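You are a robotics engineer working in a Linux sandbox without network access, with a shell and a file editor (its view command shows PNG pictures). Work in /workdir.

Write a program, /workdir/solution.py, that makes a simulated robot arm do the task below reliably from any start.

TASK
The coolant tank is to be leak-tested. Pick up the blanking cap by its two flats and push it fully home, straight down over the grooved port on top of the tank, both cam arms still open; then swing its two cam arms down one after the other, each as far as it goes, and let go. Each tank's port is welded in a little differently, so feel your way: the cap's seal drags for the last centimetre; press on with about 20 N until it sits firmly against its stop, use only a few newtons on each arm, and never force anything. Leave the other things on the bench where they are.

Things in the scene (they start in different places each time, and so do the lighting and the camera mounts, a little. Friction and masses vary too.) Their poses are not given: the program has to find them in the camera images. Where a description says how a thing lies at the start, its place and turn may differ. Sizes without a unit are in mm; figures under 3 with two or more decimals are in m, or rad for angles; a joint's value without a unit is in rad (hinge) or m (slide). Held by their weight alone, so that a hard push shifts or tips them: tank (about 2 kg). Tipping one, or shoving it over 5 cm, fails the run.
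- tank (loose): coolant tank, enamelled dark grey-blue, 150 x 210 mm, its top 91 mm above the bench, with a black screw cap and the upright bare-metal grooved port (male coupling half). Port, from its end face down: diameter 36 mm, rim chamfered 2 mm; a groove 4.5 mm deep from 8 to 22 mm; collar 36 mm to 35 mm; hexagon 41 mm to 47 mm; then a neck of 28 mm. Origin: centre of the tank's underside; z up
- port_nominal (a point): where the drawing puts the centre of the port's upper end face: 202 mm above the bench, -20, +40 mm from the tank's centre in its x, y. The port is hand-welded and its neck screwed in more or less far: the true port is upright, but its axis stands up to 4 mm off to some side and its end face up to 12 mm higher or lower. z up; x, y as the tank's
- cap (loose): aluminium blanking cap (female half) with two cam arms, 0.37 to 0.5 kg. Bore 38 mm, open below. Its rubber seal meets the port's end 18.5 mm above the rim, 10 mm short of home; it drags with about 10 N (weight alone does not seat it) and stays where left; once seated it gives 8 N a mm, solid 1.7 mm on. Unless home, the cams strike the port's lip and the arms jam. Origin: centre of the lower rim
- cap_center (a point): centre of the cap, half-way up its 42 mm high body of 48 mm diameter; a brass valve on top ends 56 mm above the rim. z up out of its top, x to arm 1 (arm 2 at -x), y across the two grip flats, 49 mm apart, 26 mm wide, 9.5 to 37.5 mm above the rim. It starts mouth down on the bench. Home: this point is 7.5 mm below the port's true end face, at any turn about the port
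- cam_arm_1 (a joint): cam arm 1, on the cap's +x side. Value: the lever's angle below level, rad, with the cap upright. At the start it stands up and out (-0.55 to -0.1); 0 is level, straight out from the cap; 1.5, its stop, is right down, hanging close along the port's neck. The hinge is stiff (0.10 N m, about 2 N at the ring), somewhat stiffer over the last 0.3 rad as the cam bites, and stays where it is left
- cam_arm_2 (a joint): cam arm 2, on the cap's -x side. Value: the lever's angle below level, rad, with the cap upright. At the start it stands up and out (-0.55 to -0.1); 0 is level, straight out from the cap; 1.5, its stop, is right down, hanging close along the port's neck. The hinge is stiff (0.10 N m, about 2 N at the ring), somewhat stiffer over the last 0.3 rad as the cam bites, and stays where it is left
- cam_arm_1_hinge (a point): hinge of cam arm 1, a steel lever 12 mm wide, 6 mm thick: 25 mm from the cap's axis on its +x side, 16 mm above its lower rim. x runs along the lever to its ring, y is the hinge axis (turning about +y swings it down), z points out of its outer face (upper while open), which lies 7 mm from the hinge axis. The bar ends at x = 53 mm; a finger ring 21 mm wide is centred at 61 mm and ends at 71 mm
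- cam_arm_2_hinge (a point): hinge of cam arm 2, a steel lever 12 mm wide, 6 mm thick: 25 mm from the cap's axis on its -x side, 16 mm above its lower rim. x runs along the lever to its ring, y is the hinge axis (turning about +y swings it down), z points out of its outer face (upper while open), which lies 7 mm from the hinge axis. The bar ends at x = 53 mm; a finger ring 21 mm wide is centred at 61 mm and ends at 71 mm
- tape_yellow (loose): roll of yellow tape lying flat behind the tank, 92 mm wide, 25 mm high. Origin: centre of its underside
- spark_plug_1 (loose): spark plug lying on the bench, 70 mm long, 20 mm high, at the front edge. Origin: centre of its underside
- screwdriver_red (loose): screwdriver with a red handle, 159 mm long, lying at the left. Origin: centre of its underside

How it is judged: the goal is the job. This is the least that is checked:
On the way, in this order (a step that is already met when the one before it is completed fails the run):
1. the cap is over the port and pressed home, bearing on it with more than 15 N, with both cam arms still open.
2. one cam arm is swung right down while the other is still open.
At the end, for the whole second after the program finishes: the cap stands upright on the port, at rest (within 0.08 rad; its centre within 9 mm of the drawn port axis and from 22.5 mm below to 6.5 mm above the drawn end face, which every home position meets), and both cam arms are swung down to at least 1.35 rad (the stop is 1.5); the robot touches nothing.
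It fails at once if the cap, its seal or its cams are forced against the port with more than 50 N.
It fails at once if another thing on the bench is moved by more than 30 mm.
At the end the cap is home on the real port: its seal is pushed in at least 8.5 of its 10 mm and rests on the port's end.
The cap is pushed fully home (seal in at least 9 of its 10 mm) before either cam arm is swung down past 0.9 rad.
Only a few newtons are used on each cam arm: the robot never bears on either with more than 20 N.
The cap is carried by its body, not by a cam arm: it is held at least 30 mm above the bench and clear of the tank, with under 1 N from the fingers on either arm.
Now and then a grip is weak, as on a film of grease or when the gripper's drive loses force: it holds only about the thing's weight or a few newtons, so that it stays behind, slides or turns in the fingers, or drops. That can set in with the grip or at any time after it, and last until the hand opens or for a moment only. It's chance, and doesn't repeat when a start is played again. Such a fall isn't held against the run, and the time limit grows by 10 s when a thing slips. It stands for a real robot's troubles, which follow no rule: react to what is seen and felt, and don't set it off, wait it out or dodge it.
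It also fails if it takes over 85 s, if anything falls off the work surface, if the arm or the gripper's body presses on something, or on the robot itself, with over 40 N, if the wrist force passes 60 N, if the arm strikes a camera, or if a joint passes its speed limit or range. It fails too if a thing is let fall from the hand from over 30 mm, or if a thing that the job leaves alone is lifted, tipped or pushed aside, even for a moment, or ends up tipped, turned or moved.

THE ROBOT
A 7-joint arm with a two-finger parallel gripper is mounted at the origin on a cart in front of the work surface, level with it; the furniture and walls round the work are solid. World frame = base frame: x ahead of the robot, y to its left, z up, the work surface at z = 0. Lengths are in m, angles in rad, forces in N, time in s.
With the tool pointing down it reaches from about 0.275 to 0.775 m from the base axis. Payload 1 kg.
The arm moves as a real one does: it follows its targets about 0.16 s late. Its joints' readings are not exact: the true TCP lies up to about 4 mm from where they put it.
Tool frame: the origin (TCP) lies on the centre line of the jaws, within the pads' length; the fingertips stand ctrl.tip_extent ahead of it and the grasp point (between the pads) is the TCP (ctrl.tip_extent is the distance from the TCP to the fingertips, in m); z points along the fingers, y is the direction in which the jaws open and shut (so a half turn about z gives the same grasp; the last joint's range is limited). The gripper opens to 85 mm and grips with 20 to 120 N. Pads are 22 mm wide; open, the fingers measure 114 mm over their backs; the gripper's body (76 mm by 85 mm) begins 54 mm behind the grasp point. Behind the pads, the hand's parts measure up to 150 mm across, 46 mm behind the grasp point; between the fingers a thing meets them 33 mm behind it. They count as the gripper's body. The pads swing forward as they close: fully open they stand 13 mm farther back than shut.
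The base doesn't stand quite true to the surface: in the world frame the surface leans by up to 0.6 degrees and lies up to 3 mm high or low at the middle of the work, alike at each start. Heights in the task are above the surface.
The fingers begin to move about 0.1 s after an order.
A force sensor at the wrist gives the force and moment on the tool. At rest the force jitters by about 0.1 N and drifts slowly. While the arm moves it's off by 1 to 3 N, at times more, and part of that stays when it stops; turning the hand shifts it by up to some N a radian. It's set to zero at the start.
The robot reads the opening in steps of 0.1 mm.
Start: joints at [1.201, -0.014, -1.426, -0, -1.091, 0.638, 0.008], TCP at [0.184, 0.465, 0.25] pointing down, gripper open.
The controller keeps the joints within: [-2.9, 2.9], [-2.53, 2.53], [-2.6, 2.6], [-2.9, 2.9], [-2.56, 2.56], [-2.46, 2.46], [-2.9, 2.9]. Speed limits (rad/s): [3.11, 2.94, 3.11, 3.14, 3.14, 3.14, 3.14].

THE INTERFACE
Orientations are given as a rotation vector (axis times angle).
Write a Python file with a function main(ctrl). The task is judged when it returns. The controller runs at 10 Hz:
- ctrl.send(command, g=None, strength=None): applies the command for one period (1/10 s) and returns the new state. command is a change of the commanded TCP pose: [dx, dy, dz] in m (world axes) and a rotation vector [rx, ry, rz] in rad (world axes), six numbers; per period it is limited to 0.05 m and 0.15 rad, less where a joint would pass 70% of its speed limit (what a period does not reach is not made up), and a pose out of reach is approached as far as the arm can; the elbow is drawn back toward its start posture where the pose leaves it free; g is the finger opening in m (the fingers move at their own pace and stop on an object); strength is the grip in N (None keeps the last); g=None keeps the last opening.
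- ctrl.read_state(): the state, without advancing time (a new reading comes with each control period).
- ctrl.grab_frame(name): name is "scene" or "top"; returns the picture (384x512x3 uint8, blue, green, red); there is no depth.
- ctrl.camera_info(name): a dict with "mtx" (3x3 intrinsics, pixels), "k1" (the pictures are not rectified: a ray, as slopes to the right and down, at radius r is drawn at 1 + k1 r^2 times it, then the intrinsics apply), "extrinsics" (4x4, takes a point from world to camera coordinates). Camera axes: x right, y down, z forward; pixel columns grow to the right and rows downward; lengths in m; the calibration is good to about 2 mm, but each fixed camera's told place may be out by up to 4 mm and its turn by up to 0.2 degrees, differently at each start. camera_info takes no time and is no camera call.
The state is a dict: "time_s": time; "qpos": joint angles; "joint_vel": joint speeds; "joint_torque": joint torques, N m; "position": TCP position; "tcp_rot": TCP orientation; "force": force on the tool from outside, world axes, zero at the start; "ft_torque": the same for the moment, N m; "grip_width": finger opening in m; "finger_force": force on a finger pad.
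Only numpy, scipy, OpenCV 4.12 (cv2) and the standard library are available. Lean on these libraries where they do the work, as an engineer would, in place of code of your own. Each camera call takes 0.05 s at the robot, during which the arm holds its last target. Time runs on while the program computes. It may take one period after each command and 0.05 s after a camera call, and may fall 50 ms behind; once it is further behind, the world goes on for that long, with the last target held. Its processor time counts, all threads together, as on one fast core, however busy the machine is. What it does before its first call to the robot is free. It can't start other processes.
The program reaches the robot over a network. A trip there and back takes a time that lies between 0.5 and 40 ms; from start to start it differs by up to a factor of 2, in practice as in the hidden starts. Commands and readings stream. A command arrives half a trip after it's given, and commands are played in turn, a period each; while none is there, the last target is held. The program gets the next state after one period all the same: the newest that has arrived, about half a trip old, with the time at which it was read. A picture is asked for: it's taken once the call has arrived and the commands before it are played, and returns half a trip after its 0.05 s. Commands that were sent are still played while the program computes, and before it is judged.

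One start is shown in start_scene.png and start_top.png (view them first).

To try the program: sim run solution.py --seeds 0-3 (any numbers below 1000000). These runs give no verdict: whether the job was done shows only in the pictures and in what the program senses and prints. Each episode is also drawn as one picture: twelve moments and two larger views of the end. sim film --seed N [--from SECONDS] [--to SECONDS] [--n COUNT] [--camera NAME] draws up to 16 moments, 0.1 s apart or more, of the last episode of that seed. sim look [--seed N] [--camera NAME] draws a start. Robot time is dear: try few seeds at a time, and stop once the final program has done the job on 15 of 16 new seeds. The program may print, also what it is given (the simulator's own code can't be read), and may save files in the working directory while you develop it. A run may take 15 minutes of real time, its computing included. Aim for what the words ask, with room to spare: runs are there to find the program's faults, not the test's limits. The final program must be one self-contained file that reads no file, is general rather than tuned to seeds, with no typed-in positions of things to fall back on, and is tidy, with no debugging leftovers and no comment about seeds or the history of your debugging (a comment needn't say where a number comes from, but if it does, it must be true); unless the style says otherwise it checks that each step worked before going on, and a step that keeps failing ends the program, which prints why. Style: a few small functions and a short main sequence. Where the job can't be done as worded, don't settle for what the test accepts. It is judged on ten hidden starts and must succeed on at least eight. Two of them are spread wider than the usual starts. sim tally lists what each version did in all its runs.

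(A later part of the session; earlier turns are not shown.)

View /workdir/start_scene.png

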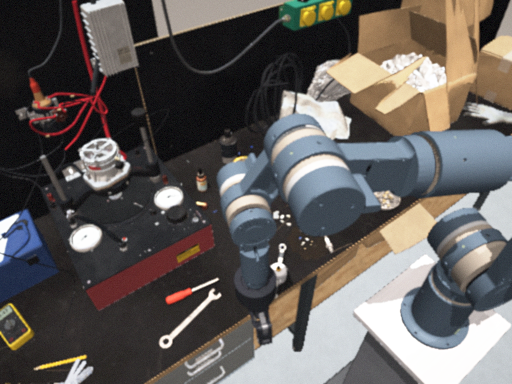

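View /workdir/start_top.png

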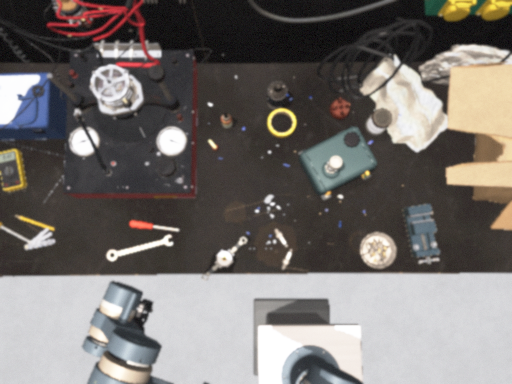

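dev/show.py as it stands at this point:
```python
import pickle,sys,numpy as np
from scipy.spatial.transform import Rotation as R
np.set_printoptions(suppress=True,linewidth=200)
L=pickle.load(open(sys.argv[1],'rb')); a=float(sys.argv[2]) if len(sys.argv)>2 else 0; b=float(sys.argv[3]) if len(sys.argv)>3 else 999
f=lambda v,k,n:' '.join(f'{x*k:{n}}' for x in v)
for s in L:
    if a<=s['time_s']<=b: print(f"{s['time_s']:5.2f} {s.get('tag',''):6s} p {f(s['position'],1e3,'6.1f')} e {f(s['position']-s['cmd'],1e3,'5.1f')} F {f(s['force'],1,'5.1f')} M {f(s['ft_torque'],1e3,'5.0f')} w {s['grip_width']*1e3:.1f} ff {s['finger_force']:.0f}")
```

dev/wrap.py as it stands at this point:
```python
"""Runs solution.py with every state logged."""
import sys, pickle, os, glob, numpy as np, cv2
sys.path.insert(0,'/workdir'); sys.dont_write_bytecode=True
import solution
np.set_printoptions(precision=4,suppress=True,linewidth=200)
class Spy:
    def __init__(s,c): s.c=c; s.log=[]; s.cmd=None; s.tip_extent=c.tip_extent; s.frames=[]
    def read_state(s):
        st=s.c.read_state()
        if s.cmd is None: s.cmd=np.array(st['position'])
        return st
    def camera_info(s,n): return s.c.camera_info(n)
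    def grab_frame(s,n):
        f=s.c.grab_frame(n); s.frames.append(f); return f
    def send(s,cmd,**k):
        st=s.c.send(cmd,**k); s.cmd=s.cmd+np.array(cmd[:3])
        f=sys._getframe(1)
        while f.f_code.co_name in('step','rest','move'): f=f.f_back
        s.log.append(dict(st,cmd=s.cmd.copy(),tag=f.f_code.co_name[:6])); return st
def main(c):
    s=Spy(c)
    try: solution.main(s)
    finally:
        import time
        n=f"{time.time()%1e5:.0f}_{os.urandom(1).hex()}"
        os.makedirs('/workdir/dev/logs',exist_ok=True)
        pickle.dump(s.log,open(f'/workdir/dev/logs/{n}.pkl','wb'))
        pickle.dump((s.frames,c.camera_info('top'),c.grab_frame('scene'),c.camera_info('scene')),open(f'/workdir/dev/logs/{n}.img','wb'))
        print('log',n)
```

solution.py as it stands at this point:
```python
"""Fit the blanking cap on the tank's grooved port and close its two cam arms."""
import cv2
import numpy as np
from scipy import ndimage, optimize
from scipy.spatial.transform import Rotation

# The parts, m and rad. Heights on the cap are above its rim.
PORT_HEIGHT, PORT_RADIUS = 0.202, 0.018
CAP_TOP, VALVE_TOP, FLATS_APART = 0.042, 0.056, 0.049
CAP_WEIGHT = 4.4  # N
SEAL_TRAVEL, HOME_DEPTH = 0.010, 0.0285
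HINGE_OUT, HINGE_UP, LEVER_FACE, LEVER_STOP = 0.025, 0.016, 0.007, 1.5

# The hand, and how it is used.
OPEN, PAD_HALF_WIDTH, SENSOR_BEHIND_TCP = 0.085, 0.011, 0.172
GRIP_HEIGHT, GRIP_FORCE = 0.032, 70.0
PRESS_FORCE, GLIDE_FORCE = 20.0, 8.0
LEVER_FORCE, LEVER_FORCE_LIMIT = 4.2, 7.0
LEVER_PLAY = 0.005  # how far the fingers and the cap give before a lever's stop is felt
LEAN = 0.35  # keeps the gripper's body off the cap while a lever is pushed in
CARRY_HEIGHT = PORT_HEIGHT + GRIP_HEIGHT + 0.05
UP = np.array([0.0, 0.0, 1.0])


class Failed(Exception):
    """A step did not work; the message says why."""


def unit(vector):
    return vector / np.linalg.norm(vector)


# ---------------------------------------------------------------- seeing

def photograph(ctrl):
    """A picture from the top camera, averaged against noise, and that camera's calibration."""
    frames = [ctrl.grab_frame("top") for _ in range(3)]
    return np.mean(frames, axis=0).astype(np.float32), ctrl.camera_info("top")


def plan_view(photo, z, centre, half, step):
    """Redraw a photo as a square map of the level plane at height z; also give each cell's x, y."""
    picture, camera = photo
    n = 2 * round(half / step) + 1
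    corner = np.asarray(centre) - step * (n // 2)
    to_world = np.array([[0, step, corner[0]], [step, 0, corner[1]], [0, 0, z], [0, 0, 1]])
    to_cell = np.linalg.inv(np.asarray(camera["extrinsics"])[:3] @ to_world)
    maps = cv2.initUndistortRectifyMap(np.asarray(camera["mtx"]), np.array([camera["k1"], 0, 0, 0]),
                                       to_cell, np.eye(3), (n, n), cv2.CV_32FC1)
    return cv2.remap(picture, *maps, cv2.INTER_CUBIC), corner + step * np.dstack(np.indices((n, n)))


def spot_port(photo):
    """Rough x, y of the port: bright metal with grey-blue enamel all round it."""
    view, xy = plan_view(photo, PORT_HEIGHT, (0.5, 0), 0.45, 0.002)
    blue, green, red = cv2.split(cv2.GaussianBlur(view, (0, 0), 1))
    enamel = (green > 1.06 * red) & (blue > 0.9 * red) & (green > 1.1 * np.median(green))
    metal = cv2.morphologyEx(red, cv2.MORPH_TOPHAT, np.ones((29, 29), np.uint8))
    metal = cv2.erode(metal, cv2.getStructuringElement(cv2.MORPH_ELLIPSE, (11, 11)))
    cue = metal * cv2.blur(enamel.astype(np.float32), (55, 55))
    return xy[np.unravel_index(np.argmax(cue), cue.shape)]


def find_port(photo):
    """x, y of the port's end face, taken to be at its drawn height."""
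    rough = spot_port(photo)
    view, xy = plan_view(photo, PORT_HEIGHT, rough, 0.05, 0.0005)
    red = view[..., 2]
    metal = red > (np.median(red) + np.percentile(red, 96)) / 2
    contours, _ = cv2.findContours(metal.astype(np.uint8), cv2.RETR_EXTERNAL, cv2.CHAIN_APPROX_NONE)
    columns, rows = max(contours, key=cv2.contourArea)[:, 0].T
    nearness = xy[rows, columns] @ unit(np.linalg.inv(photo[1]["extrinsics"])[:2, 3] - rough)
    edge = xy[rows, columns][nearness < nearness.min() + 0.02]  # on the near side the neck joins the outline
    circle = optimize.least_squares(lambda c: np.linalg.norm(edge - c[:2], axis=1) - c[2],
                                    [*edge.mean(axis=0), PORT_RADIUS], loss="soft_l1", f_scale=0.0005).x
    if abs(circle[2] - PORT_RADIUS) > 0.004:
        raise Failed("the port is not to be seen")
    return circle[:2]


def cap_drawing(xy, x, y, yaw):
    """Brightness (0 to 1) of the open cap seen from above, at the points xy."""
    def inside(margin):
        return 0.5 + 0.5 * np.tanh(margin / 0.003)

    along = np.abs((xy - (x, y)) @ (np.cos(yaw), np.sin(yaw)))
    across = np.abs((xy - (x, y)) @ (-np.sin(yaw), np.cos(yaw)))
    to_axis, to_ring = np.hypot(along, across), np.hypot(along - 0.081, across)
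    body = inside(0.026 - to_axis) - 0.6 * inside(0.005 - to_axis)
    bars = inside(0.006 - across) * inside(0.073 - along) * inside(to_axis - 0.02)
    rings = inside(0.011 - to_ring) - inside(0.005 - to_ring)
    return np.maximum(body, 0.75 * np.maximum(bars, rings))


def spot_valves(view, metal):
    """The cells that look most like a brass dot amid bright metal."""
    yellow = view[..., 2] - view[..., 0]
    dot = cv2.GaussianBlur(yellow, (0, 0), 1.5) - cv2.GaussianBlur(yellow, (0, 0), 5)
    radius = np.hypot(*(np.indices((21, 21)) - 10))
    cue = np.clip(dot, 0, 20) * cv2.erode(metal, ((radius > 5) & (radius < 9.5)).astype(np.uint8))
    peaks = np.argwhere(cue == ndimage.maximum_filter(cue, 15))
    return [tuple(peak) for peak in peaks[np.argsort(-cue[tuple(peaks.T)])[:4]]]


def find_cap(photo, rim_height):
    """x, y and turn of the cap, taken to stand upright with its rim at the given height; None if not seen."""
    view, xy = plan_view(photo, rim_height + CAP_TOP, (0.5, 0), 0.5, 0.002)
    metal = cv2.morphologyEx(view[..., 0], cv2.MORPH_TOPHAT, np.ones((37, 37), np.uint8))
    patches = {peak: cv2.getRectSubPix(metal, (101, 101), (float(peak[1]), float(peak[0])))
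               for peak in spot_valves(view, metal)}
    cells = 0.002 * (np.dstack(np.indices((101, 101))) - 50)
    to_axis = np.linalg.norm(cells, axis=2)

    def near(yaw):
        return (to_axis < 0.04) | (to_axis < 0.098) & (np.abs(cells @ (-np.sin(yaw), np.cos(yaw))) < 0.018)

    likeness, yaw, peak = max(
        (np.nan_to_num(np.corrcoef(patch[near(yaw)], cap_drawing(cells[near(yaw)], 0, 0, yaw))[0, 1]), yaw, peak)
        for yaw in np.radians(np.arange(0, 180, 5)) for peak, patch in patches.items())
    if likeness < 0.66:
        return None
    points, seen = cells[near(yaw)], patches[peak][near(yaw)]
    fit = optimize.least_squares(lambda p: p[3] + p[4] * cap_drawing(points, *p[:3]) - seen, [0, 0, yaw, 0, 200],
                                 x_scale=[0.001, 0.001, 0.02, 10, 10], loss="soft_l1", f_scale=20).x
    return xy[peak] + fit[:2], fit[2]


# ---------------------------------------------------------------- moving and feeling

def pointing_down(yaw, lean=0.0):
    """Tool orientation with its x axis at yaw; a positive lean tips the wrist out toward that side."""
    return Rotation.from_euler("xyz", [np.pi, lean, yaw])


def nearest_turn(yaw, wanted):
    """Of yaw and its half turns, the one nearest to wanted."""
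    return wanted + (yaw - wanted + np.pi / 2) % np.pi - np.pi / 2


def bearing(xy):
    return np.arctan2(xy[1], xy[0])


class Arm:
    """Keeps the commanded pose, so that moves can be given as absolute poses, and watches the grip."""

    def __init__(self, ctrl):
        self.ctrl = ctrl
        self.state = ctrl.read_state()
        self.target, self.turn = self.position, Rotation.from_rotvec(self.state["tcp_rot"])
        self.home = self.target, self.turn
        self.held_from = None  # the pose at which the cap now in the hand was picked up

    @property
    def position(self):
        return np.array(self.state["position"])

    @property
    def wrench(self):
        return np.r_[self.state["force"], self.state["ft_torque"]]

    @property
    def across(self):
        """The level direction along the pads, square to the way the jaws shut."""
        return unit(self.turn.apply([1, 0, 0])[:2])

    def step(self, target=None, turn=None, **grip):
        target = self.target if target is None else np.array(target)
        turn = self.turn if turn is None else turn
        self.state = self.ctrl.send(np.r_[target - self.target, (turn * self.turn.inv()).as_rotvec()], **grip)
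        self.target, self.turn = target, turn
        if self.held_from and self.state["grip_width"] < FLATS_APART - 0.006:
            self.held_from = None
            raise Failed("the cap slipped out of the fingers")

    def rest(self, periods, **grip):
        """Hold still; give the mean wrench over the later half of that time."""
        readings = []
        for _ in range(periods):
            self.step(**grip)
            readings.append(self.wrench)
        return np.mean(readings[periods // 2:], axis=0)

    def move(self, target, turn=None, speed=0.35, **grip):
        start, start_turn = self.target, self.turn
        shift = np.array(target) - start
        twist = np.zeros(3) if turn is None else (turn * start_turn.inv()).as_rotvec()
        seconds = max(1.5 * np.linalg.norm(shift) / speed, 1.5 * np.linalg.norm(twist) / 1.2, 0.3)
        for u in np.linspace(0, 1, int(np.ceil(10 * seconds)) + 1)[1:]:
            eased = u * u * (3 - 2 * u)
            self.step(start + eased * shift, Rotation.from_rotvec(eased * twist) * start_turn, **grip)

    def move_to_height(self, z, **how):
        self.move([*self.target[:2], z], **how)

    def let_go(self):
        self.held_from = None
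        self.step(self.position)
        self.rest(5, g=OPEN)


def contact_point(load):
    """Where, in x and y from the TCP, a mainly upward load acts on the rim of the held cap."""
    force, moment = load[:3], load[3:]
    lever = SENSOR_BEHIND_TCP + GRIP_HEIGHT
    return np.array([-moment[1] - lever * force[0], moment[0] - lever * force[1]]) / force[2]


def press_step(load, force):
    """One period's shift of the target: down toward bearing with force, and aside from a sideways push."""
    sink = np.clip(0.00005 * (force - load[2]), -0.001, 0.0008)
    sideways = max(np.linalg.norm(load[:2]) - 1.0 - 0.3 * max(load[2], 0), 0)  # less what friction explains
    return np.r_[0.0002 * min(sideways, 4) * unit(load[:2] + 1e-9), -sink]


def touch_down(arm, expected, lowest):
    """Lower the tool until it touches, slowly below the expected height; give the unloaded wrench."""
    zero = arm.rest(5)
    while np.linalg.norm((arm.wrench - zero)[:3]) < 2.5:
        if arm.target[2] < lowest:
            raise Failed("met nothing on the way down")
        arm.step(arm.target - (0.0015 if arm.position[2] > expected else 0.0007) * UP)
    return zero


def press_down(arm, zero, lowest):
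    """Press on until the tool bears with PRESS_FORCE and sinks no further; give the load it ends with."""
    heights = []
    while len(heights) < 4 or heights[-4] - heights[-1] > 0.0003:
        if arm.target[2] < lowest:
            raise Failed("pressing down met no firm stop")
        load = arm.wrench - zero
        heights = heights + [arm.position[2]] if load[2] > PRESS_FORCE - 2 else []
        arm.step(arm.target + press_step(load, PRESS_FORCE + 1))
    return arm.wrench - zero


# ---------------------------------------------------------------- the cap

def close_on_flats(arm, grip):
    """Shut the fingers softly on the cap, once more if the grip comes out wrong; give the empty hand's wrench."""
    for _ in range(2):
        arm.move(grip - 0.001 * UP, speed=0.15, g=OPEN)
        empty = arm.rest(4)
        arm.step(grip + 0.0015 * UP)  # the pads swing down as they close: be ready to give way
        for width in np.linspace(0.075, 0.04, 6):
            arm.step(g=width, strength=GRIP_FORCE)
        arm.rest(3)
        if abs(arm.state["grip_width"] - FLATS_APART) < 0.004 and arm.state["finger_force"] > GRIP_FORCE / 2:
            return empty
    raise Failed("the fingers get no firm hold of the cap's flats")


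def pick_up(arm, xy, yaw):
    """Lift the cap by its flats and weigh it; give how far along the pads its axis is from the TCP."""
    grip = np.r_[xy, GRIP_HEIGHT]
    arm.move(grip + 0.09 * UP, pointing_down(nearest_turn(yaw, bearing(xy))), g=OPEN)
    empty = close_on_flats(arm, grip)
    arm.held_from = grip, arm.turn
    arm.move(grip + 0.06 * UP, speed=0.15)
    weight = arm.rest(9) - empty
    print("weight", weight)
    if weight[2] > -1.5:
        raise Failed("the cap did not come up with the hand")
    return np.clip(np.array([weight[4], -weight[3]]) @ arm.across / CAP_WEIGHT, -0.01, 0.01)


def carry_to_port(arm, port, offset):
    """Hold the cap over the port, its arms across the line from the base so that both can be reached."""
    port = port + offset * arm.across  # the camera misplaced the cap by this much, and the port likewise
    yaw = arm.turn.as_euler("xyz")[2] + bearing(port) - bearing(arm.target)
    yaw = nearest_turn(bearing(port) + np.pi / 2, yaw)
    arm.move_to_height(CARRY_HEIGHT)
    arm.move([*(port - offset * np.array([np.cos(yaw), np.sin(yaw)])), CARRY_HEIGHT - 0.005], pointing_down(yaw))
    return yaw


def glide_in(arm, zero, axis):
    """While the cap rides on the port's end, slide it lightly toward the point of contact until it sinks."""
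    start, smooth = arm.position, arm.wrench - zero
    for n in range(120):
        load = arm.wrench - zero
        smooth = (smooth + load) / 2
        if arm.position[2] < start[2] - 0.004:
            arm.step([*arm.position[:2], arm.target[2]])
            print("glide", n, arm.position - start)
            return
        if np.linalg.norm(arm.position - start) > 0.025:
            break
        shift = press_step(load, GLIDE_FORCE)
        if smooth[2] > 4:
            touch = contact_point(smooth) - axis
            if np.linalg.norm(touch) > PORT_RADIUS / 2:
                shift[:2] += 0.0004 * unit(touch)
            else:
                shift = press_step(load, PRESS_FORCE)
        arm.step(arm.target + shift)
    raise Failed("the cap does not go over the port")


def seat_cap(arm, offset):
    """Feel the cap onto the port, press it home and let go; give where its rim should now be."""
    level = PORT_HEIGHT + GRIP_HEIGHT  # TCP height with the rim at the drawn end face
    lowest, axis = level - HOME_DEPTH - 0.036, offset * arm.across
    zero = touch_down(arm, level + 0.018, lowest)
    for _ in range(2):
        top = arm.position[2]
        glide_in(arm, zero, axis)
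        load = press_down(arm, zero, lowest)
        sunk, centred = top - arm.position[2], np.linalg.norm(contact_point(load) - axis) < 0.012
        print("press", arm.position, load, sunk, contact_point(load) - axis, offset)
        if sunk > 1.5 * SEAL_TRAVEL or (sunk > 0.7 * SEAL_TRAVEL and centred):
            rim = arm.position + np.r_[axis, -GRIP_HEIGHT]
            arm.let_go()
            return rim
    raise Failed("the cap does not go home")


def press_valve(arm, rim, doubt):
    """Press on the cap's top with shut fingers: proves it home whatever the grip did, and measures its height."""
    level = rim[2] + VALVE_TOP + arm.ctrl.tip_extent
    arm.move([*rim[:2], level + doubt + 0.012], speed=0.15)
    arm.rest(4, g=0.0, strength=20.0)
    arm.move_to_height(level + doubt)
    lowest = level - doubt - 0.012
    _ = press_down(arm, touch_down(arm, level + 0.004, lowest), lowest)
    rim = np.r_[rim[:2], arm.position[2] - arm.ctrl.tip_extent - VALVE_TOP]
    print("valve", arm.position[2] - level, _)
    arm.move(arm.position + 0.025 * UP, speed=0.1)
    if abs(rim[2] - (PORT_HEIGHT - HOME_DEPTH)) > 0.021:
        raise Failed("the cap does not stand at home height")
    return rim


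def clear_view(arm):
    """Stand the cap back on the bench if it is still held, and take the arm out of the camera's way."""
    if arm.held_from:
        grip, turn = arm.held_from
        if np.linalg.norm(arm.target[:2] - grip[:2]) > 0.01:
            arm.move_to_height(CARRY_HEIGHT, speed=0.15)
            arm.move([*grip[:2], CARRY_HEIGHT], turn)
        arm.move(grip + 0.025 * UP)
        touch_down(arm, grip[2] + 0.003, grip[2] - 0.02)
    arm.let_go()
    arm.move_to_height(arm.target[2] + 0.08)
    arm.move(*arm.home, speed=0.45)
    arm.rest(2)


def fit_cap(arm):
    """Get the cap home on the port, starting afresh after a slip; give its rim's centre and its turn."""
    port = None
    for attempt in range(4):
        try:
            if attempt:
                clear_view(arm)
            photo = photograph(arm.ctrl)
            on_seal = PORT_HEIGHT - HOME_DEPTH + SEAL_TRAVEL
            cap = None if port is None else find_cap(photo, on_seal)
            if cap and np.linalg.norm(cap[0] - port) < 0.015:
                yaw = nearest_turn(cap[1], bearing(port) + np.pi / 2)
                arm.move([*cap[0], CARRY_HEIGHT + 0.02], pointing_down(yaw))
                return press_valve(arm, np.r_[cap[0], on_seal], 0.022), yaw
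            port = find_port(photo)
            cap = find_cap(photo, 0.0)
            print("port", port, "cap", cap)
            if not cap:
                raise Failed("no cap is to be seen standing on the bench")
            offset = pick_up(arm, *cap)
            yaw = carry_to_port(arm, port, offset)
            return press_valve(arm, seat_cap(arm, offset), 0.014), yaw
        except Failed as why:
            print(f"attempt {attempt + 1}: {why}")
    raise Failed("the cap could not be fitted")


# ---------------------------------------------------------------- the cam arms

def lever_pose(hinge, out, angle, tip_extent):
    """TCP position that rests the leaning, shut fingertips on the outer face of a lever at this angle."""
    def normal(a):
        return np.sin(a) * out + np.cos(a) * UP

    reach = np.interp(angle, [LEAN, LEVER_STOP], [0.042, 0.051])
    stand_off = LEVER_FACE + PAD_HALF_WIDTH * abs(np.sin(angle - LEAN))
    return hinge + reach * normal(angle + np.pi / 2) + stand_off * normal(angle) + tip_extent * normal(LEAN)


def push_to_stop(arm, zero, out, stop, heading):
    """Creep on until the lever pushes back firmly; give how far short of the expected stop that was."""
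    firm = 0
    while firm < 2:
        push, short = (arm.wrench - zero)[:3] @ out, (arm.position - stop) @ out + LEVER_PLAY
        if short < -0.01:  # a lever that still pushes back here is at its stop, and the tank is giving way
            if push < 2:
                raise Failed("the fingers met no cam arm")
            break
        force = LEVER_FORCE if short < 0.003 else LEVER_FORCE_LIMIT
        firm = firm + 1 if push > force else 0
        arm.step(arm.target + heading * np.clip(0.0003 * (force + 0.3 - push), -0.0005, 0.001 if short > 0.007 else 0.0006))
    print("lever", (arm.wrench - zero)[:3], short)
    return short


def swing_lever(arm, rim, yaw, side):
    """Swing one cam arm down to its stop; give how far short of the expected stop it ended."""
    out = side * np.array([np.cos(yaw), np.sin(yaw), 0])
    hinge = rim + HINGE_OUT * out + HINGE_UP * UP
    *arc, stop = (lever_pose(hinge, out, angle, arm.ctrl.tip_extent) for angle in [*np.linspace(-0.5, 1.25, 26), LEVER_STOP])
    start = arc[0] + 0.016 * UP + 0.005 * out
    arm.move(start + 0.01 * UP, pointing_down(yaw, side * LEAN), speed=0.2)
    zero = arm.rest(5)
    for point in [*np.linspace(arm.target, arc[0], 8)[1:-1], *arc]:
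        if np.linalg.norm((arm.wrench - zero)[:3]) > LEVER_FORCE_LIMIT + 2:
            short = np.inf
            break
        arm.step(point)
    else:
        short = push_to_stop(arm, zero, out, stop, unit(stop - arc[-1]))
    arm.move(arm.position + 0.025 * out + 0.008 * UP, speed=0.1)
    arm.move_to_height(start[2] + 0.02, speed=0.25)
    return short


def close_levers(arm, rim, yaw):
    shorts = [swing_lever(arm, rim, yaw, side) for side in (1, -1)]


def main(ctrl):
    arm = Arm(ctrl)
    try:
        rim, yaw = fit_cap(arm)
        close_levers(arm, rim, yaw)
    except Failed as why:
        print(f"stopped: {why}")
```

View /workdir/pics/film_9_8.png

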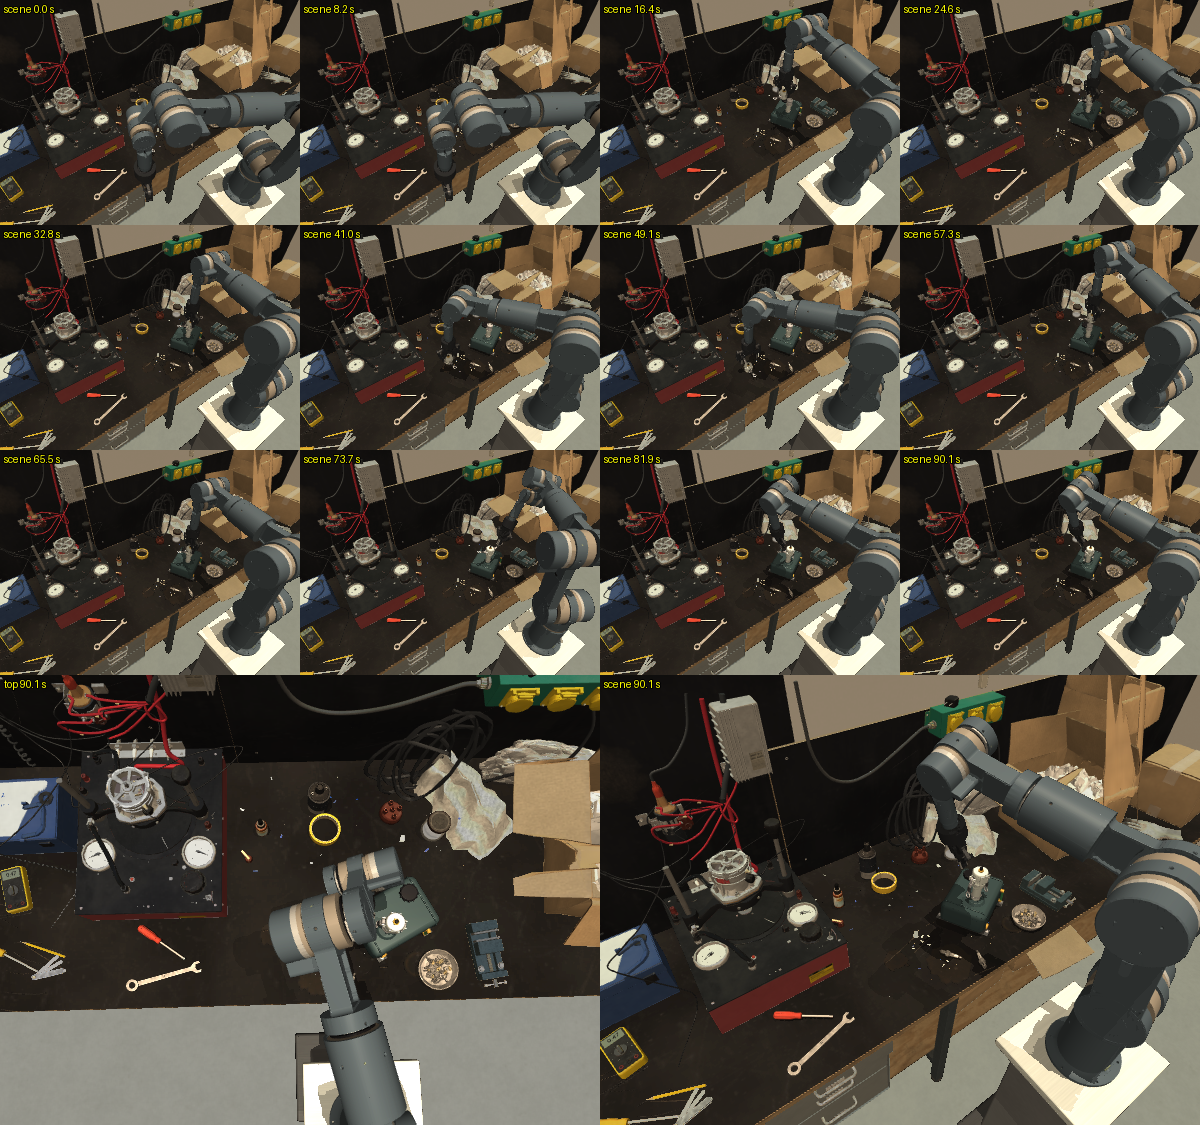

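```bash
cd /workdir; python3 - <<'E'
s=open('solution.py').read()
s=s.replace("PRESS_FORCE, GLIDE_FORCE = 20.0, 8.0","PRESS_FORCE, GLIDE_FORCE = 20.0, 8.0\nRIM_FORCE = 14.0  # the seal yields before this; the port's end does not")
s=s.replace("(0.0015 if arm.position[2] > expected else 0.0007)","(0.002 if arm.target[2] > expected else 0.0009)")
s=s.replace('''        arm.rest(3)
        if abs(arm.state["grip_width"] - FLATS_APART) < 0.004 and arm.state["finger_force"] > GRIP_FORCE / 2:
            return empty
''','''        arm.rest(4)
        if abs(arm.state["grip_width"] - FLATS_APART) < 0.004 and arm.state["finger_force"] > 0.85 * GRIP_FORCE:
            return empty
        print("the grip is weak or off the flats: gripping again")
''')
s=s.replace('''    for _ in range(2):
        arm.move(grip - 0.001''','''    for _ in range(3):
        arm.move(grip - 0.001''').replace("once more if the grip","again if the grip")
s=s.replace("CARRY_HEIGHT = PORT_HEIGHT + GRIP_HEIGHT + 0.05","CARRY_HEIGHT = PORT_HEIGHT + GRIP_HEIGHT + 0.042").replace("CARRY_HEIGHT - 0.005]","CARRY_HEIGHT]").replace("CARRY_HEIGHT + 0.02]","CARRY_HEIGHT + 0.03]")
i=s.index('def glide_in'); j=s.index('def press_valve')
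s=s[:i]+'''def glide_in(arm, zero, axis):
    """Get the touching cap to sink. If it stands on the port's end, slide it lightly toward the point of contact.

    Tells whether it stood on the port's end.
    """
    start, smooth, riding = arm.position, arm.wrench - zero, False
    for n in range(80):
        if arm.position[2] < start[2] - 0.004 or np.linalg.norm(arm.position - start) > 0.02:
            break
        load = arm.wrench - zero
        smooth = (smooth + load) / 2
        riding = riding or load[2] > RIM_FORCE
        shift = press_step(load, GLIDE_FORCE if riding else PRESS_FORCE)
        if riding and smooth[2] > 4:
            shift[:2] += 0.0004 * unit(contact_point(smooth) - axis)
        arm.step(arm.target + shift)
    print("glide", n, riding, arm.position - start)
    if riding:
        arm.step([*arm.position[:2], arm.target[2]])
    return riding


def seat_cap(arm, offset):
    """Feel the cap onto the port, press it home and let go; give where its rim should now be."""
    level = PORT_HEIGHT + GRIP_HEIGHT  # TCP height with the rim at the drawn end face
    lowest, axis = level - HOME_DEPTH - 0.036, offset * arm.across
    zero = touch_down(arm, level + 0.02, lowest)
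    top = arm.position[2]
    for _ in range(2):
        travel = HOME_DEPTH if glide_in(arm, zero, axis) else SEAL_TRAVEL
        load = press_down(arm, zero, lowest)
        print("press", arm.position, load, top - arm.position[2], offset)
        if top - arm.position[2] > 0.6 * travel and arm.position[2] < level - HOME_DEPTH + PORT_DOUBT:
            rim = arm.position + np.r_[axis, -GRIP_HEIGHT]
            arm.let_go()
            return rim
    raise Failed("the cap does not go over the port")


'''+s[j:]
s=s.replace("CAP_WEIGHT = 4.4  # N\n","CAP_WEIGHT = 4.4  # N\n").replace("PORT_HEIGHT, PORT_RADIUS = 0.202, 0.018","PORT_HEIGHT, PORT_RADIUS = 0.202, 0.018\nPORT_DOUBT = 0.021  # on the port's height: its own, the bench's and the arm's")
s=s.replace("> 0.021:","> PORT_DOUBT:").replace("on_seal], 0.022)","on_seal], PORT_DOUBT)")
s=s.replace('''def close_levers(arm, rim, yaw):
    shorts = [swing_lever(arm, rim, yaw, side) for side in (1, -1)]
''','''def close_levers(arm, rim, yaw):
    """Close one cam arm, then the other. Summing their shortfalls cancels any error in the cap's place."""
    for attempt in range(2):
        if attempt:
            print("a cam arm stopped short: pressing the cap again")
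            arm.move(arm.target + 0.02 * UP, pointing_down(yaw))
            rim = press_valve(arm, rim, 0.01)
        first = swing_lever(arm, rim, yaw, 1)
        if first < 0.01 and first + swing_lever(arm, rim, yaw, -1) < 0.006:
            return
    raise Failed("the cam arms do not go right down")
''')
s=s.replace('''        print(f"stopped: {why}")''','''        print(f"stopped: {why}")
    else:
        print("done: the cap is home and both cam arms are down")''')
open('solution.py','w').write(s)
E
sim run dev/wrap.py --seeds 8,1,4,19,25,37
```

```text
seed 8: ran (43.35 s, 0.1 s of it while the program computed)
  peaks (forces smoothed over 0.04 s; joint_speed as a share of its limit): {'wrist_N': 24.35, 'joint_speed': 0.35}
  printed:
    port [ 0.5032 -0.0757] cap (array([0.495 , 0.2419]), np.float64(2.9785230264363167))
    weight [ 0.0062  0.1471 -3.6517  0.0067  0.0003  0.0002]
    glide 14 True [ 0.0017  0.0006 -0.0045]
    press [ 0.5063 -0.0744  0.1982] [-5.3598 -0.2498 22.6948  0.0426  0.9572  0.0042] 0.028362814112333934 0.00031326389760281026
    valve 0.0011247508627808822 [-4.6642  0.4005 24.3341  0.0974  0.9077 -0.0125]
    lever [-1.3399 -5.9694  4.6079] -0.00024015273442556072
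    lever [0.1761 5.5379 5.416 ] -0.00042022623069792615
    done: the cap is home and both cam arms are down
    log 27283_02
seed 1: ran (40.86 s, 0.11 s of it while the program computed)
  peaks (forces smoothed over 0.04 s; joint_speed as a share of its limit): {'wrist_N': 20.81, 'joint_speed': 0.31}
  printed:
    port [ 0.584  -0.0029] cap (array([0.3533, 0.3713]), np.float64(2.9499751042994133))
    weight [-0.2802 -0.0461 -4.7712  0.0187  0.0132 -0.0063]
    glide 8 True [-0.0006 -0.0017 -0.0042]
    press [ 0.5875 -0.0015  0.2152] [-6.4796 -0.7512 22.4621 -0.1217  1.2642 -0.0162] 0.02746221978446084 0.003763343713247857
    valve 0.0018459945887766005 [-4.3405  0.067  20.901   0.0162  0.8715  0.0025]
    lever [-0.4856 -4.4524  5.1266] 0.0006980281371469187
    lever [-0.5581  5.6411  6.0451] 0.0004273633334132892
    done: the cap is home and both cam arms are down
    log 27285_53
seed 4: ran (45.44 s, 0.09 s of it while the program computed)
  peaks (forces smoothed over 0.04 s; joint_speed as a share of its limit): {'wrist_N': 24.77, 'joint_speed': 0.41}
  printed:
    port [0.5708 0.0668] cap (array([0.4129, 0.1861]), np.float64(1.1399739476821127))
    weight [-0.4092 -0.0297 -4.5172  0.0031  0.0043  0.0004]
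    glide 51 True [ 0.008  -0.0047 -0.004 ]
    press [0.5792 0.0626 0.1969] [-5.8737  1.8276 21.388   0.2792  1.0059  0.0127] 0.028699988815539312 -0.00022520789774717613
    valve 0.00013531240114789123 [-5.0657 -0.3764 24.1329 -0.0423  1.0074  0.0192]
    lever [-1.0029  5.7934  2.6236] 0.0021190339685201788
    lever [ 0.1617 -5.2743  5.4405] -0.0023355307655679005
    done: the cap is home and both cam arms are down
    log 27287_7a
seed 19: ran (42.47 s, 0.12 s of it while the program computed)
  peaks (forces smoothed over 0.04 s; joint_speed as a share of its limit): {'wrist_N': 22.15, 'joint_speed': 0.3}
  printed:
    port [ 0.6035 -0.0796] cap (array([0.3589, 0.3698]), np.float64(0.6147278639562789))
    weight [-0.2825  0.3101 -4.6372  0.0144 -0.0141 -0.007 ]
    glide 7 True [ 0.0023 -0.0003 -0.0048]
    press [ 0.6032 -0.0875  0.2022] [-7.1496 -1.0055 22.3021  0.1016  1.2182  0.0512] 0.027480023170769197 -0.004502436361134778
    valve 0.0017583058575580957 [-4.7459  1.287  21.8806  0.1003  0.8896 -0.0051]
    lever [-1.9041 -5.6446  2.3684] 0.002164302987517913
    lever [-0.1592  6.4553  5.8856] -0.0012825236133843154
    done: the cap is home and both cam arms are down
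    log 27284_8b
seed 25: ran (43.05 s, 0.09 s of it while the program computed)
  peaks (forces smoothed over 0.04 s; joint_speed as a share of its limit): {'wrist_N': 21.14, 'joint_speed': 0.34}
  printed:
    port [ 0.6266 -0.1978] cap (array([0.3674, 0.2367]), np.float64(1.6202950089068326))
    weight [-0.1357  0.2278 -4.4689 -0.0073 -0.0108  0.006 ]
    glide 25 True [ 0.0028 -0.0032 -0.0044]
    press [ 0.6304 -0.2018  0.2054] [-5.6503  4.024  22.33    0.7091  1.0351  0.0219] 0.02838227273452798 0.001771712158936309
    valve 0.00042506371739128856 [-4.4069  1.4804 20.71    0.3137  0.8987  0.0052]
    lever [0.6192 4.5662 2.0448] 0.002586927019156598
    lever [-2.6978 -5.1492  5.7995] -0.0014331171117893757
    done: the cap is home and both cam arms are down
    log 27325_80
seed 37: ran (40.26 s, 0.09 s of it while the program computed)
  peaks (forces smoothed over 0.04 s; joint_speed as a share of its limit): {'wrist_N': 22.43, 'joint_speed': 0.33}
  printed:
    port [ 0.5444 -0.0741] cap (array([0.5227, 0.1671]), np.float64(2.4636006996354256))
    weight [-0.1392  0.0844 -4.9459  0.0122 -0.0176  0.0048]
    glide 4 False [-0.0003  0.     -0.004 ]
    press [ 0.5417 -0.0744  0.2159] [-5.4206  0.7719 21.9497  0.2804  1.0796  0.0155] 0.025330758448528334 -0.0013863404958487555
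    valve 0.0006424525596268604 [-4.6233 -0.5613 21.615  -0.0765  0.8852 -0.0007]
    lever [-1.3187 -5.7098  5.1693] -0.0013801414898007135
    lever [0.1941 5.8509 6.4198] 0.0005294228547978218
    done: the cap is home and both cam arms are down
    log 27324_27
seed 1 drawn, picture: /workdir/pics/film_15_1.png
seed 4 drawn, picture: /workdir/pics/film_15_4.png
seed 8 drawn, picture: /workdir/pics/film_15_8.png
seed 19 drawn, picture: /workdir/pics/film_15_19.png
seed 25 drawn, picture: /workdir/pics/film_15_25.png
seed 37 drawn, picture: /workdir/pics/film_15_37.png
6 run
```

```bash
cd /workdir; python3 -c "
import cv2,numpy as np
T=[];S=[]
for s in (1,4,8,19,25,37):
    a=cv2.imread(f'pics/film_15_{s}.png')
    T.append(cv2.resize(a[800:980,290:500],None,fx=1.55,fy=1.55,interpolation=cv2.INTER_CUBIC)); S.append(cv2.resize(a[780:960,850:1060],None,fx=1.55,fy=1.55,interpolation=cv2.INTER_CUBIC))
o=np.vstack([np.hstack(T),np.hstack(S)]); cv2.imwrite('/tmp/a.png',(255*(o/255.)**0.6).astype(np.uint8))
"; sim film --seed 4 --from 27 --to 45 --n 12 --camera scene
```

View /tmp/a.png

```text
picture: /workdir/pics/part_0_4.png
```

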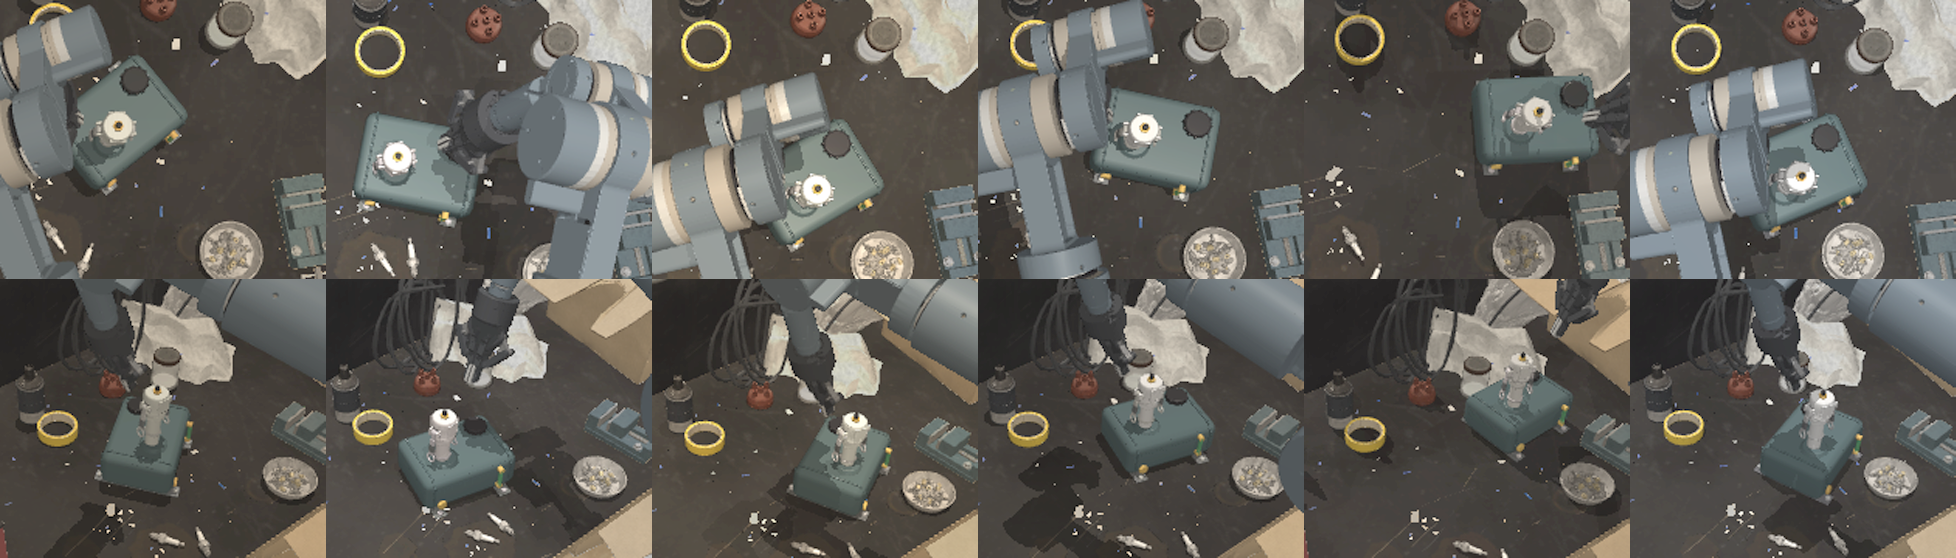

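```bash
cd /workdir; cat > dev/mkslip.py <<'E'
import sys
src=open('/workdir/dev/wrap.py').read()
for name,cond in dict(bench="tag=='carry_' and st['position'][2]>0.26 and st['position'][1]<0.15",
                      tank="tag=='carry_' and st['position'][2]>0.26 and st['position'][1]<-0.035",
                      hover="tag=='touch_' and st['position'][2]<0.255",
                      glide="tag=='glide_' and sum(l['tag']=='glide_' for l in s.log)>4",
                      seal="tag=='press_' and st['force'][2]>4").items():
    t=src.replace("        st=s.c.send(cmd,**k);","""        mode=getattr(s,'mode',0)
        if mode==1:
            s.gone=s.gone+1 if s.log[-1]['finger_force']<0.2 else 0
            if k.get('g',0)>0.08: s.mode=2
            elif s.gone>3: k['g']=0.04; s.mode=2
            else: k['g']=0.0486
        st=s.c.send(cmd,**k);""").replace("tag=f.f_code.co_name[:6])); return st",f"""tag=f.f_code.co_name[:6])); tag=s.log[-1]['tag']
        if mode==0 and {cond}: s.mode=1; s.gone=0; print('LOOSEN',st['time_s'],st['position'])
        return st""")
    open(f'/workdir/dev/slip_{name}.py','w').write(t)
E
python3 dev/mkslip.py; sim run dev/slip_hover.py --seeds 19; sim run dev/slip_glide.py --seeds 25;  sim run dev/slip_tank.py --seeds 8
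```

```text
seed 19: ran (42.24 s, 0.09 s of it while the program computed)
  peaks (forces smoothed over 0.04 s; joint_speed as a share of its limit): {'wrist_N': 21.42, 'joint_speed': 0.3}
  printed:
    port [ 0.6035 -0.0796] cap (array([0.3589, 0.3698]), np.float64(0.6147278639562789))
    weight [-0.1207  0.289  -4.3575  0.0115 -0.0097 -0.0035]
    LOOSEN 10.975 [ 0.6004 -0.0846  0.2542]
    glide 9 True [ 0.002  -0.0014 -0.004 ]
    press [ 0.6041 -0.0873  0.202 ] [-3.2625 -1.6152 22.2039 -0.0108  0.551   0.0207] 0.027645818223455604 -0.0033108488691923088
    valve 0.0020600444397647355 [-4.6179  1.0722 21.2355  0.1031  0.8435  0.0068]
    lever [-1.2719 -5.1732  4.2078] 0.001123759375315208
    lever [-0.7332  6.3407  6.672 ] -0.00016297895824960145
    done: the cap is home and both cam arms are down
    log 27411_31
seed 19 drawn, picture: /workdir/pics/film_16_19.png
1 run
seed 25: ran (43.86 s, 0.1 s of it while the program computed)
  peaks (forces smoothed over 0.04 s; joint_speed as a share of its limit): {'wrist_N': 21.68, 'joint_speed': 0.34}
  printed:
    port [ 0.6266 -0.1978] cap (array([0.3674, 0.2367]), np.float64(1.6202950089068326))
    weight [-0.1142  0.2077 -4.5289 -0.007  -0.005  -0.0037]
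    LOOSEN 13.3833 [ 0.627  -0.1976  0.2333]
    glide 25 True [ 0.0025 -0.0037 -0.0048]
    press [ 0.6303 -0.2023  0.2051] [-1.5143  2.7169 20.8662  0.466   0.3111  0.0059] 0.028729798284813785 0.0016524134332380185
    valve 0.0006946446972423692 [-4.5583  1.4914 20.6587  0.3286  0.9174  0.0118]
    lever [ 1.1923  4.672  -1.8382] 0.0013615157729320836
    lever [-2.8188 -5.3741  6.5303] -0.0017284552654898084
    done: the cap is home and both cam arms are down
    log 27456_69
seed 25 drawn, picture: /workdir/pics/film_17_25.png
1 run
seed 8: ran (41.74 s, 0.09 s of it while the program computed)
  peaks (forces smoothed over 0.04 s; joint_speed as a share of its limit): {'wrist_N': 25.81, 'joint_speed': 0.35}
  printed:
    port [ 0.5032 -0.0757] cap (array([0.495 , 0.2419]), np.float64(2.9785230264363167))
    weight [ 0.0822  0.1454 -3.6849  0.0096  0.0084  0.0034]
    LOOSEN 8.675 [ 0.5011 -0.0447  0.2779]
    glide 5 False [ 0.0001 -0.     -0.0043]
    press [ 0.5069 -0.0732  0.1979] [-5.0499 -0.2042 23.2481  0.0459  0.9879  0.0018] 0.022271774353143592 0.002238621846075564
    valve 0.0014117919339414475 [-4.7475  0.5596 25.1432  0.1351  0.9774 -0.0025]
    lever [-0.7326 -5.3384  4.6448] -0.0016963462402004087
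    lever [0.0184 6.1285 6.2837] 0.0011144040218199849
    done: the cap is home and both cam arms are down
    log 27502_cc
seed 8 drawn, picture: /workdir/pics/film_18_8.png
1 run
```

```bash
cd /workdir; S(){ python3 dev/show.py dev/logs/$1.pkl $2 $3 | cut -c1-108 | sed 's/  */ /g'; echo; }; S 27502_cc 8.5 9.3; S 27502_cc 13 18
```

```text
 8.57 carry_ p 501.7 -29.4 278.1 e -3.4 25.2 2.1 F 0.6 2.0 -4.5 M -27 -8 9 w 47.7 ff 72
 8.68 carry_ p 501.1 -44.7 277.9 e -4.3 20.3 1.9 F 1.9 3.4 -4.4 M -30 40 2 w 47.7 ff 72
 8.78 carry_ p 501.8 -57.1 278.0 e -3.9 14.4 2.0 F 0.7 3.6 -3.8 M -47 -16 19 w 47.7 ff 72
 8.88 carry_ p 502.5 -66.0 278.1 e -3.2 7.8 2.1 F 2.1 2.9 -4.3 M -54 5 16 w 48.6 ff 20
 8.97 touch_ p 504.0 -70.9 277.7 e -1.8 2.9 1.7 F 2.3 2.1 -4.3 M -35 -18 9 w 48.6 ff 20
 9.07 touch_ p 504.8 -72.5 277.1 e -0.9 1.3 1.1 F 1.5 2.0 -3.6 M -5 -14 13 w 48.6 ff 20
 9.18 touch_ p 505.2 -72.8 276.7 e -0.5 1.0 0.7 F 1.5 2.3 -4.1 M 11 -10 9 w 48.6 ff 20
 9.28 touch_ p 505.5 -72.9 276.6 e -0.3 0.9 0.6 F 1.3 2.9 -4.0 M 3 -9 20 w 48.6 ff 20

13.07 touch_ p 505.9 -73.7 232.7 e 0.1 0.1 2.1 F 1.5 2.6 -4.0 M 11 -8 21 w 48.6 ff 20
13.18 touch_ p 505.9 -73.7 231.8 e 0.1 0.1 2.1 F 1.5 2.8 -4.2 M 9 -12 18 w 48.6 ff 20
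13.28 touch_ p 505.9 -73.7 230.9 e 0.1 0.1 2.1 F 1.6 2.8 -4.3 M 0 -11 11 w 48.6 ff 20
13.38 touch_ p 505.9 -73.7 230.0 e 0.1 0.1 2.1 F 1.3 2.5 -3.9 M 11 -9 2 w 48.6 ff 20
13.47 touch_ p 505.9 -73.7 229.1 e 0.1 0.1 2.1 F 1.5 2.3 -3.7 M 10 -12 14 w 48.6 ff 20
13.57 touch_ p 505.9 -73.7 228.2 e 0.1 0.1 2.1 F 1.4 2.6 -3.4 M 9 -7 16 w 48.6 ff 20
13.68 touch_ p 505.9 -73.7 227.3 e 0.1 0.1 2.1 F 1.4 3.2 -3.8 M 13 -10 19 w 48.6 ff 20
13.78 touch_ p 505.9 -73.7 226.4 e 0.1 0.1 2.1 F 1.2 3.2 -3.6 M 15 -12 15 w 48.6 ff 20
13.88 touch_ p 505.9 -73.7 225.5 e 0.1 0.1 2.1 F 1.4 2.9 -4.0 M 9 -10 21 w 48.6 ff 20
13.97 touch_ p 505.9 -73.7 224.6 e 0.1 0.1 2.1 F 1.4 2.8 -3.4 M 16 -12 10 w 48.6 ff 20
14.07 touch_ p 506.0 -73.7 223.8 e 0.3 0.1 2.2 F 1.4 3.7 -3.8 M 122 -101 22 w 48.6 ff 20
14.18 touch_ p 506.1 -73.7 222.9 e 0.4 0.1 2.2 F 2.2 3.5 -3.6 M 138 -180 19 w 48.6 ff 20
14.28 touch_ p 506.1 -73.7 222.0 e 0.4 0.1 2.2 F 2.4 3.5 -3.8 M 153 -234 20 w 48.6 ff 20
14.38 touch_ p 506.2 -73.7 221.1 e 0.4 0.1 2.2 F 3.2 3.8 -3.5 M 172 -288 4 w 48.6 ff 20
14.47 touch_ p 506.2 -73.7 220.2 e 0.4 0.1 2.2 F 3.5 4.0 -3.6 M 188 -335 18 w 48.6 ff 20
14.57 glide_ p 506.2 -73.7 219.3 e 0.2 -0.1 2.1 F 3.1 4.1 -3.6 M 206 -381 22 w 48.6 ff 20
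14.68 glide_ p 506.2 -73.7 218.4 e 0.0 -0.2 2.0 F 3.3 3.6 -3.7 M 208 -378 17 w 48.6 ff 20
14.78 glide_ p 506.2 -73.7 217.6 e -0.1 -0.3 2.0 F 3.2 3.7 -4.3 M 178 -342 16 w 48.6 ff 20
14.88 glide_ p 506.2 -73.8 216.7 e -0.3 -0.4 1.9 F 2.6 3.4 -4.6 M 153 -295 16 w 48.6 ff 20
14.97 glide_ p 506.3 -73.8 215.9 e -0.3 -0.5 1.9 F 2.4 3.5 -3.7 M 124 -227 15 w 48.6 ff 20
15.07 press_ p 506.3 -73.8 215.0 e -0.3 -0.5 1.8 F 2.2 3.1 -3.8 M 97 -176 16 w 48.6 ff 20
15.18 press_ p 506.3 -73.8 214.2 e -0.3 -0.5 1.8 F 2.1 3.0 -3.7 M 85 -131 14 w 48.6 ff 20
15.28 press_ p 506.4 -73.8 213.4 e -0.3 -0.5 1.8 F 2.1 3.4 -3.5 M 67 -94 19 w 48.6 ff 20
15.38 press_ p 506.4 -73.8 212.7 e -0.2 -0.5 1.9 F 1.3 3.2 -4.0 M 34 -56 16 w 48.6 ff 20
15.47 press_ p 506.4 -73.8 211.9 e -0.2 -0.5 1.9 F 1.5 2.9 -3.5 M 24 -24 17 w 48.6 ff 20
15.57 press_ p 506.5 -73.8 211.1 e -0.2 -0.6 1.9 F 1.3 3.1 -3.9 M 12 -1 17 w 48.6 ff 20
15.68 press_ p 506.5 -73.6 210.3 e -0.1 -0.4 1.9 F 1.5 3.1 -3.9 M 7 -4 12 w 48.6 ff 20
15.78 press_ p 506.6 -73.4 209.5 e 0.0 -0.1 1.9 F 1.9 2.4 -4.4 M 10 -10 19 w 48.6 ff 20
15.88 press_ p 506.7 -73.2 208.7 e 0.1 0.0 1.9 F 1.9 2.6 -3.5 M 11 -19 15 w 48.6 ff 20
15.97 press_ p 506.7 -73.2 208.1 e 0.1 0.1 2.1 F 0.4 2.5 4.0 M 29 230 17 w 48.6 ff 21
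16.07 press_ p 506.8 -73.2 208.1 e 0.2 0.1 2.7 F -0.7 2.6 6.5 M 58 474 21 w 48.6 ff 21
16.18 press_ p 506.8 -73.2 207.6 e 0.2 0.1 2.7 F -0.9 2.4 6.4 M 42 479 26 w 48.6 ff 21
16.27 press_ p 506.8 -73.2 207.0 e 0.2 0.1 2.7 F -1.0 2.2 6.5 M 36 464 22 w 48.6 ff 21
16.38 press_ p 506.8 -73.2 206.5 e 0.2 0.1 2.8 F -1.1 2.5 6.6 M 32 465 35 w 48.6 ff 21
16.48 press_ p 506.8 -73.2 206.1 e 0.2 0.1 2.9 F -1.4 2.7 6.5 M 30 471 33 w 48.6 ff 21
16.57 press_ p 506.8 -73.2 205.7 e 0.2 0.1 3.0 F -1.3 2.3 6.6 M 28 485 28 w 48.6 ff 21
16.68 press_ p 506.8 -73.2 205.2 e 0.2 0.1 3.1 F -1.2 2.3 6.6 M 13 492 22 w 48.6 ff 21
16.77 press_ p 506.8 -73.2 204.6 e 0.2 0.1 3.0 F -1.2 2.8 6.8 M 7 487 35 w 48.6 ff 21
16.88 press_ p 506.8 -73.2 203.9 e 0.2 0.1 2.8 F -1.2 2.2 6.5 M 0 476 24 w 48.6 ff 21
16.98 press_ p 506.8 -73.2 203.4 e 0.2 0.0 2.8 F -1.2 2.1 6.5 M -8 469 27 w 48.6 ff 21
17.07 press_ p 506.8 -73.2 202.9 e 0.2 0.0 2.8 F -1.0 2.3 6.8 M -21 474 22 w 48.6 ff 21
17.18 press_ p 506.8 -73.2 202.4 e 0.2 0.0 2.8 F -0.9 2.6 6.9 M -15 476 24 w 48.6 ff 21
17.27 press_ p 506.8 -73.2 201.8 e 0.2 0.0 2.8 F -1.2 2.3 6.5 M -33 470 31 w 48.6 ff 21
17.38 press_ p 506.8 -73.2 201.3 e 0.2 0.0 2.8 F -1.1 2.2 6.4 M -41 475 30 w 48.6 ff 21
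17.48 press_ p 506.8 -73.2 200.8 e 0.2 0.0 2.8 F -1.2 1.7 6.3 M -33 472 31 w 48.6 ff 21
17.57 press_ p 506.8 -73.2 200.3 e 0.2 0.0 2.8 F -1.5 2.0 6.5 M -47 473 31 w 48.6 ff 21
17.68 press_ p 506.8 -73.2 199.7 e 0.2 0.0 2.8 F -1.6 2.2 6.6 M -55 465 35 w 48.6 ff 21
17.77 press_ p 506.8 -73.2 199.2 e 0.2 0.0 2.8 F -1.3 2.2 6.4 M -68 477 38 w 48.6 ff 21
17.88 press_ p 506.8 -73.2 198.7 e 0.2 0.0 2.8 F -1.4 2.0 6.3 M -67 467 29 w 48.6 ff 21
17.98 press_ p 506.8 -73.2 198.1 e 0.2 0.0 2.8 F -1.0 1.5 6.3 M -72 469 30 w 48.6 ff 21
```

```bash
cd /workdir; sed -i 's/0\.0486/0.04896/; s/<0.2 else/<0.05 else/' dev/mkslip.py; python3 dev/mkslip.py; sim run dev/slip_hover.py --seeds 19
```

```text
seed 19: stopped at 34.98 s: the force at the wrist passed 60 N (34.98 s, 0.24 s of it while the program computed)
  peaks (forces smoothed over 0.04 s; joint_speed as a share of its limit): {'wrist_N': 60.03, 'joint_speed': 0.23}
  printed:
    port [ 0.6035 -0.0796] cap (array([0.3589, 0.3698]), np.float64(0.6147278639562789))
    weight [-0.1715  0.3763 -4.4267  0.01   -0.0086 -0.0089]
    attempt 1: the cap slipped out of the fingers
    port [ 0.6035 -0.0796] cap (array([0.3869, 0.3907]), np.float64(0.5951089480049425))
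    weight [-0.0723 -0.177  -4.4826  0.0154 -0.0115 -0.0026]
    LOOSEN 19.0083 [ 0.5997 -0.0857  0.2549]
    glide 7 False [ 0.0022 -0.0003 -0.0042]
    press [ 0.6039 -0.0869  0.1758] [-1.2418  1.0462 20.1369  0.1959  0.2798 -0.0068] 0.05614133912363814 -0.0041241876384204195
seed 19 drawn, picture: /workdir/pics/film_19_19.png
1 run
```

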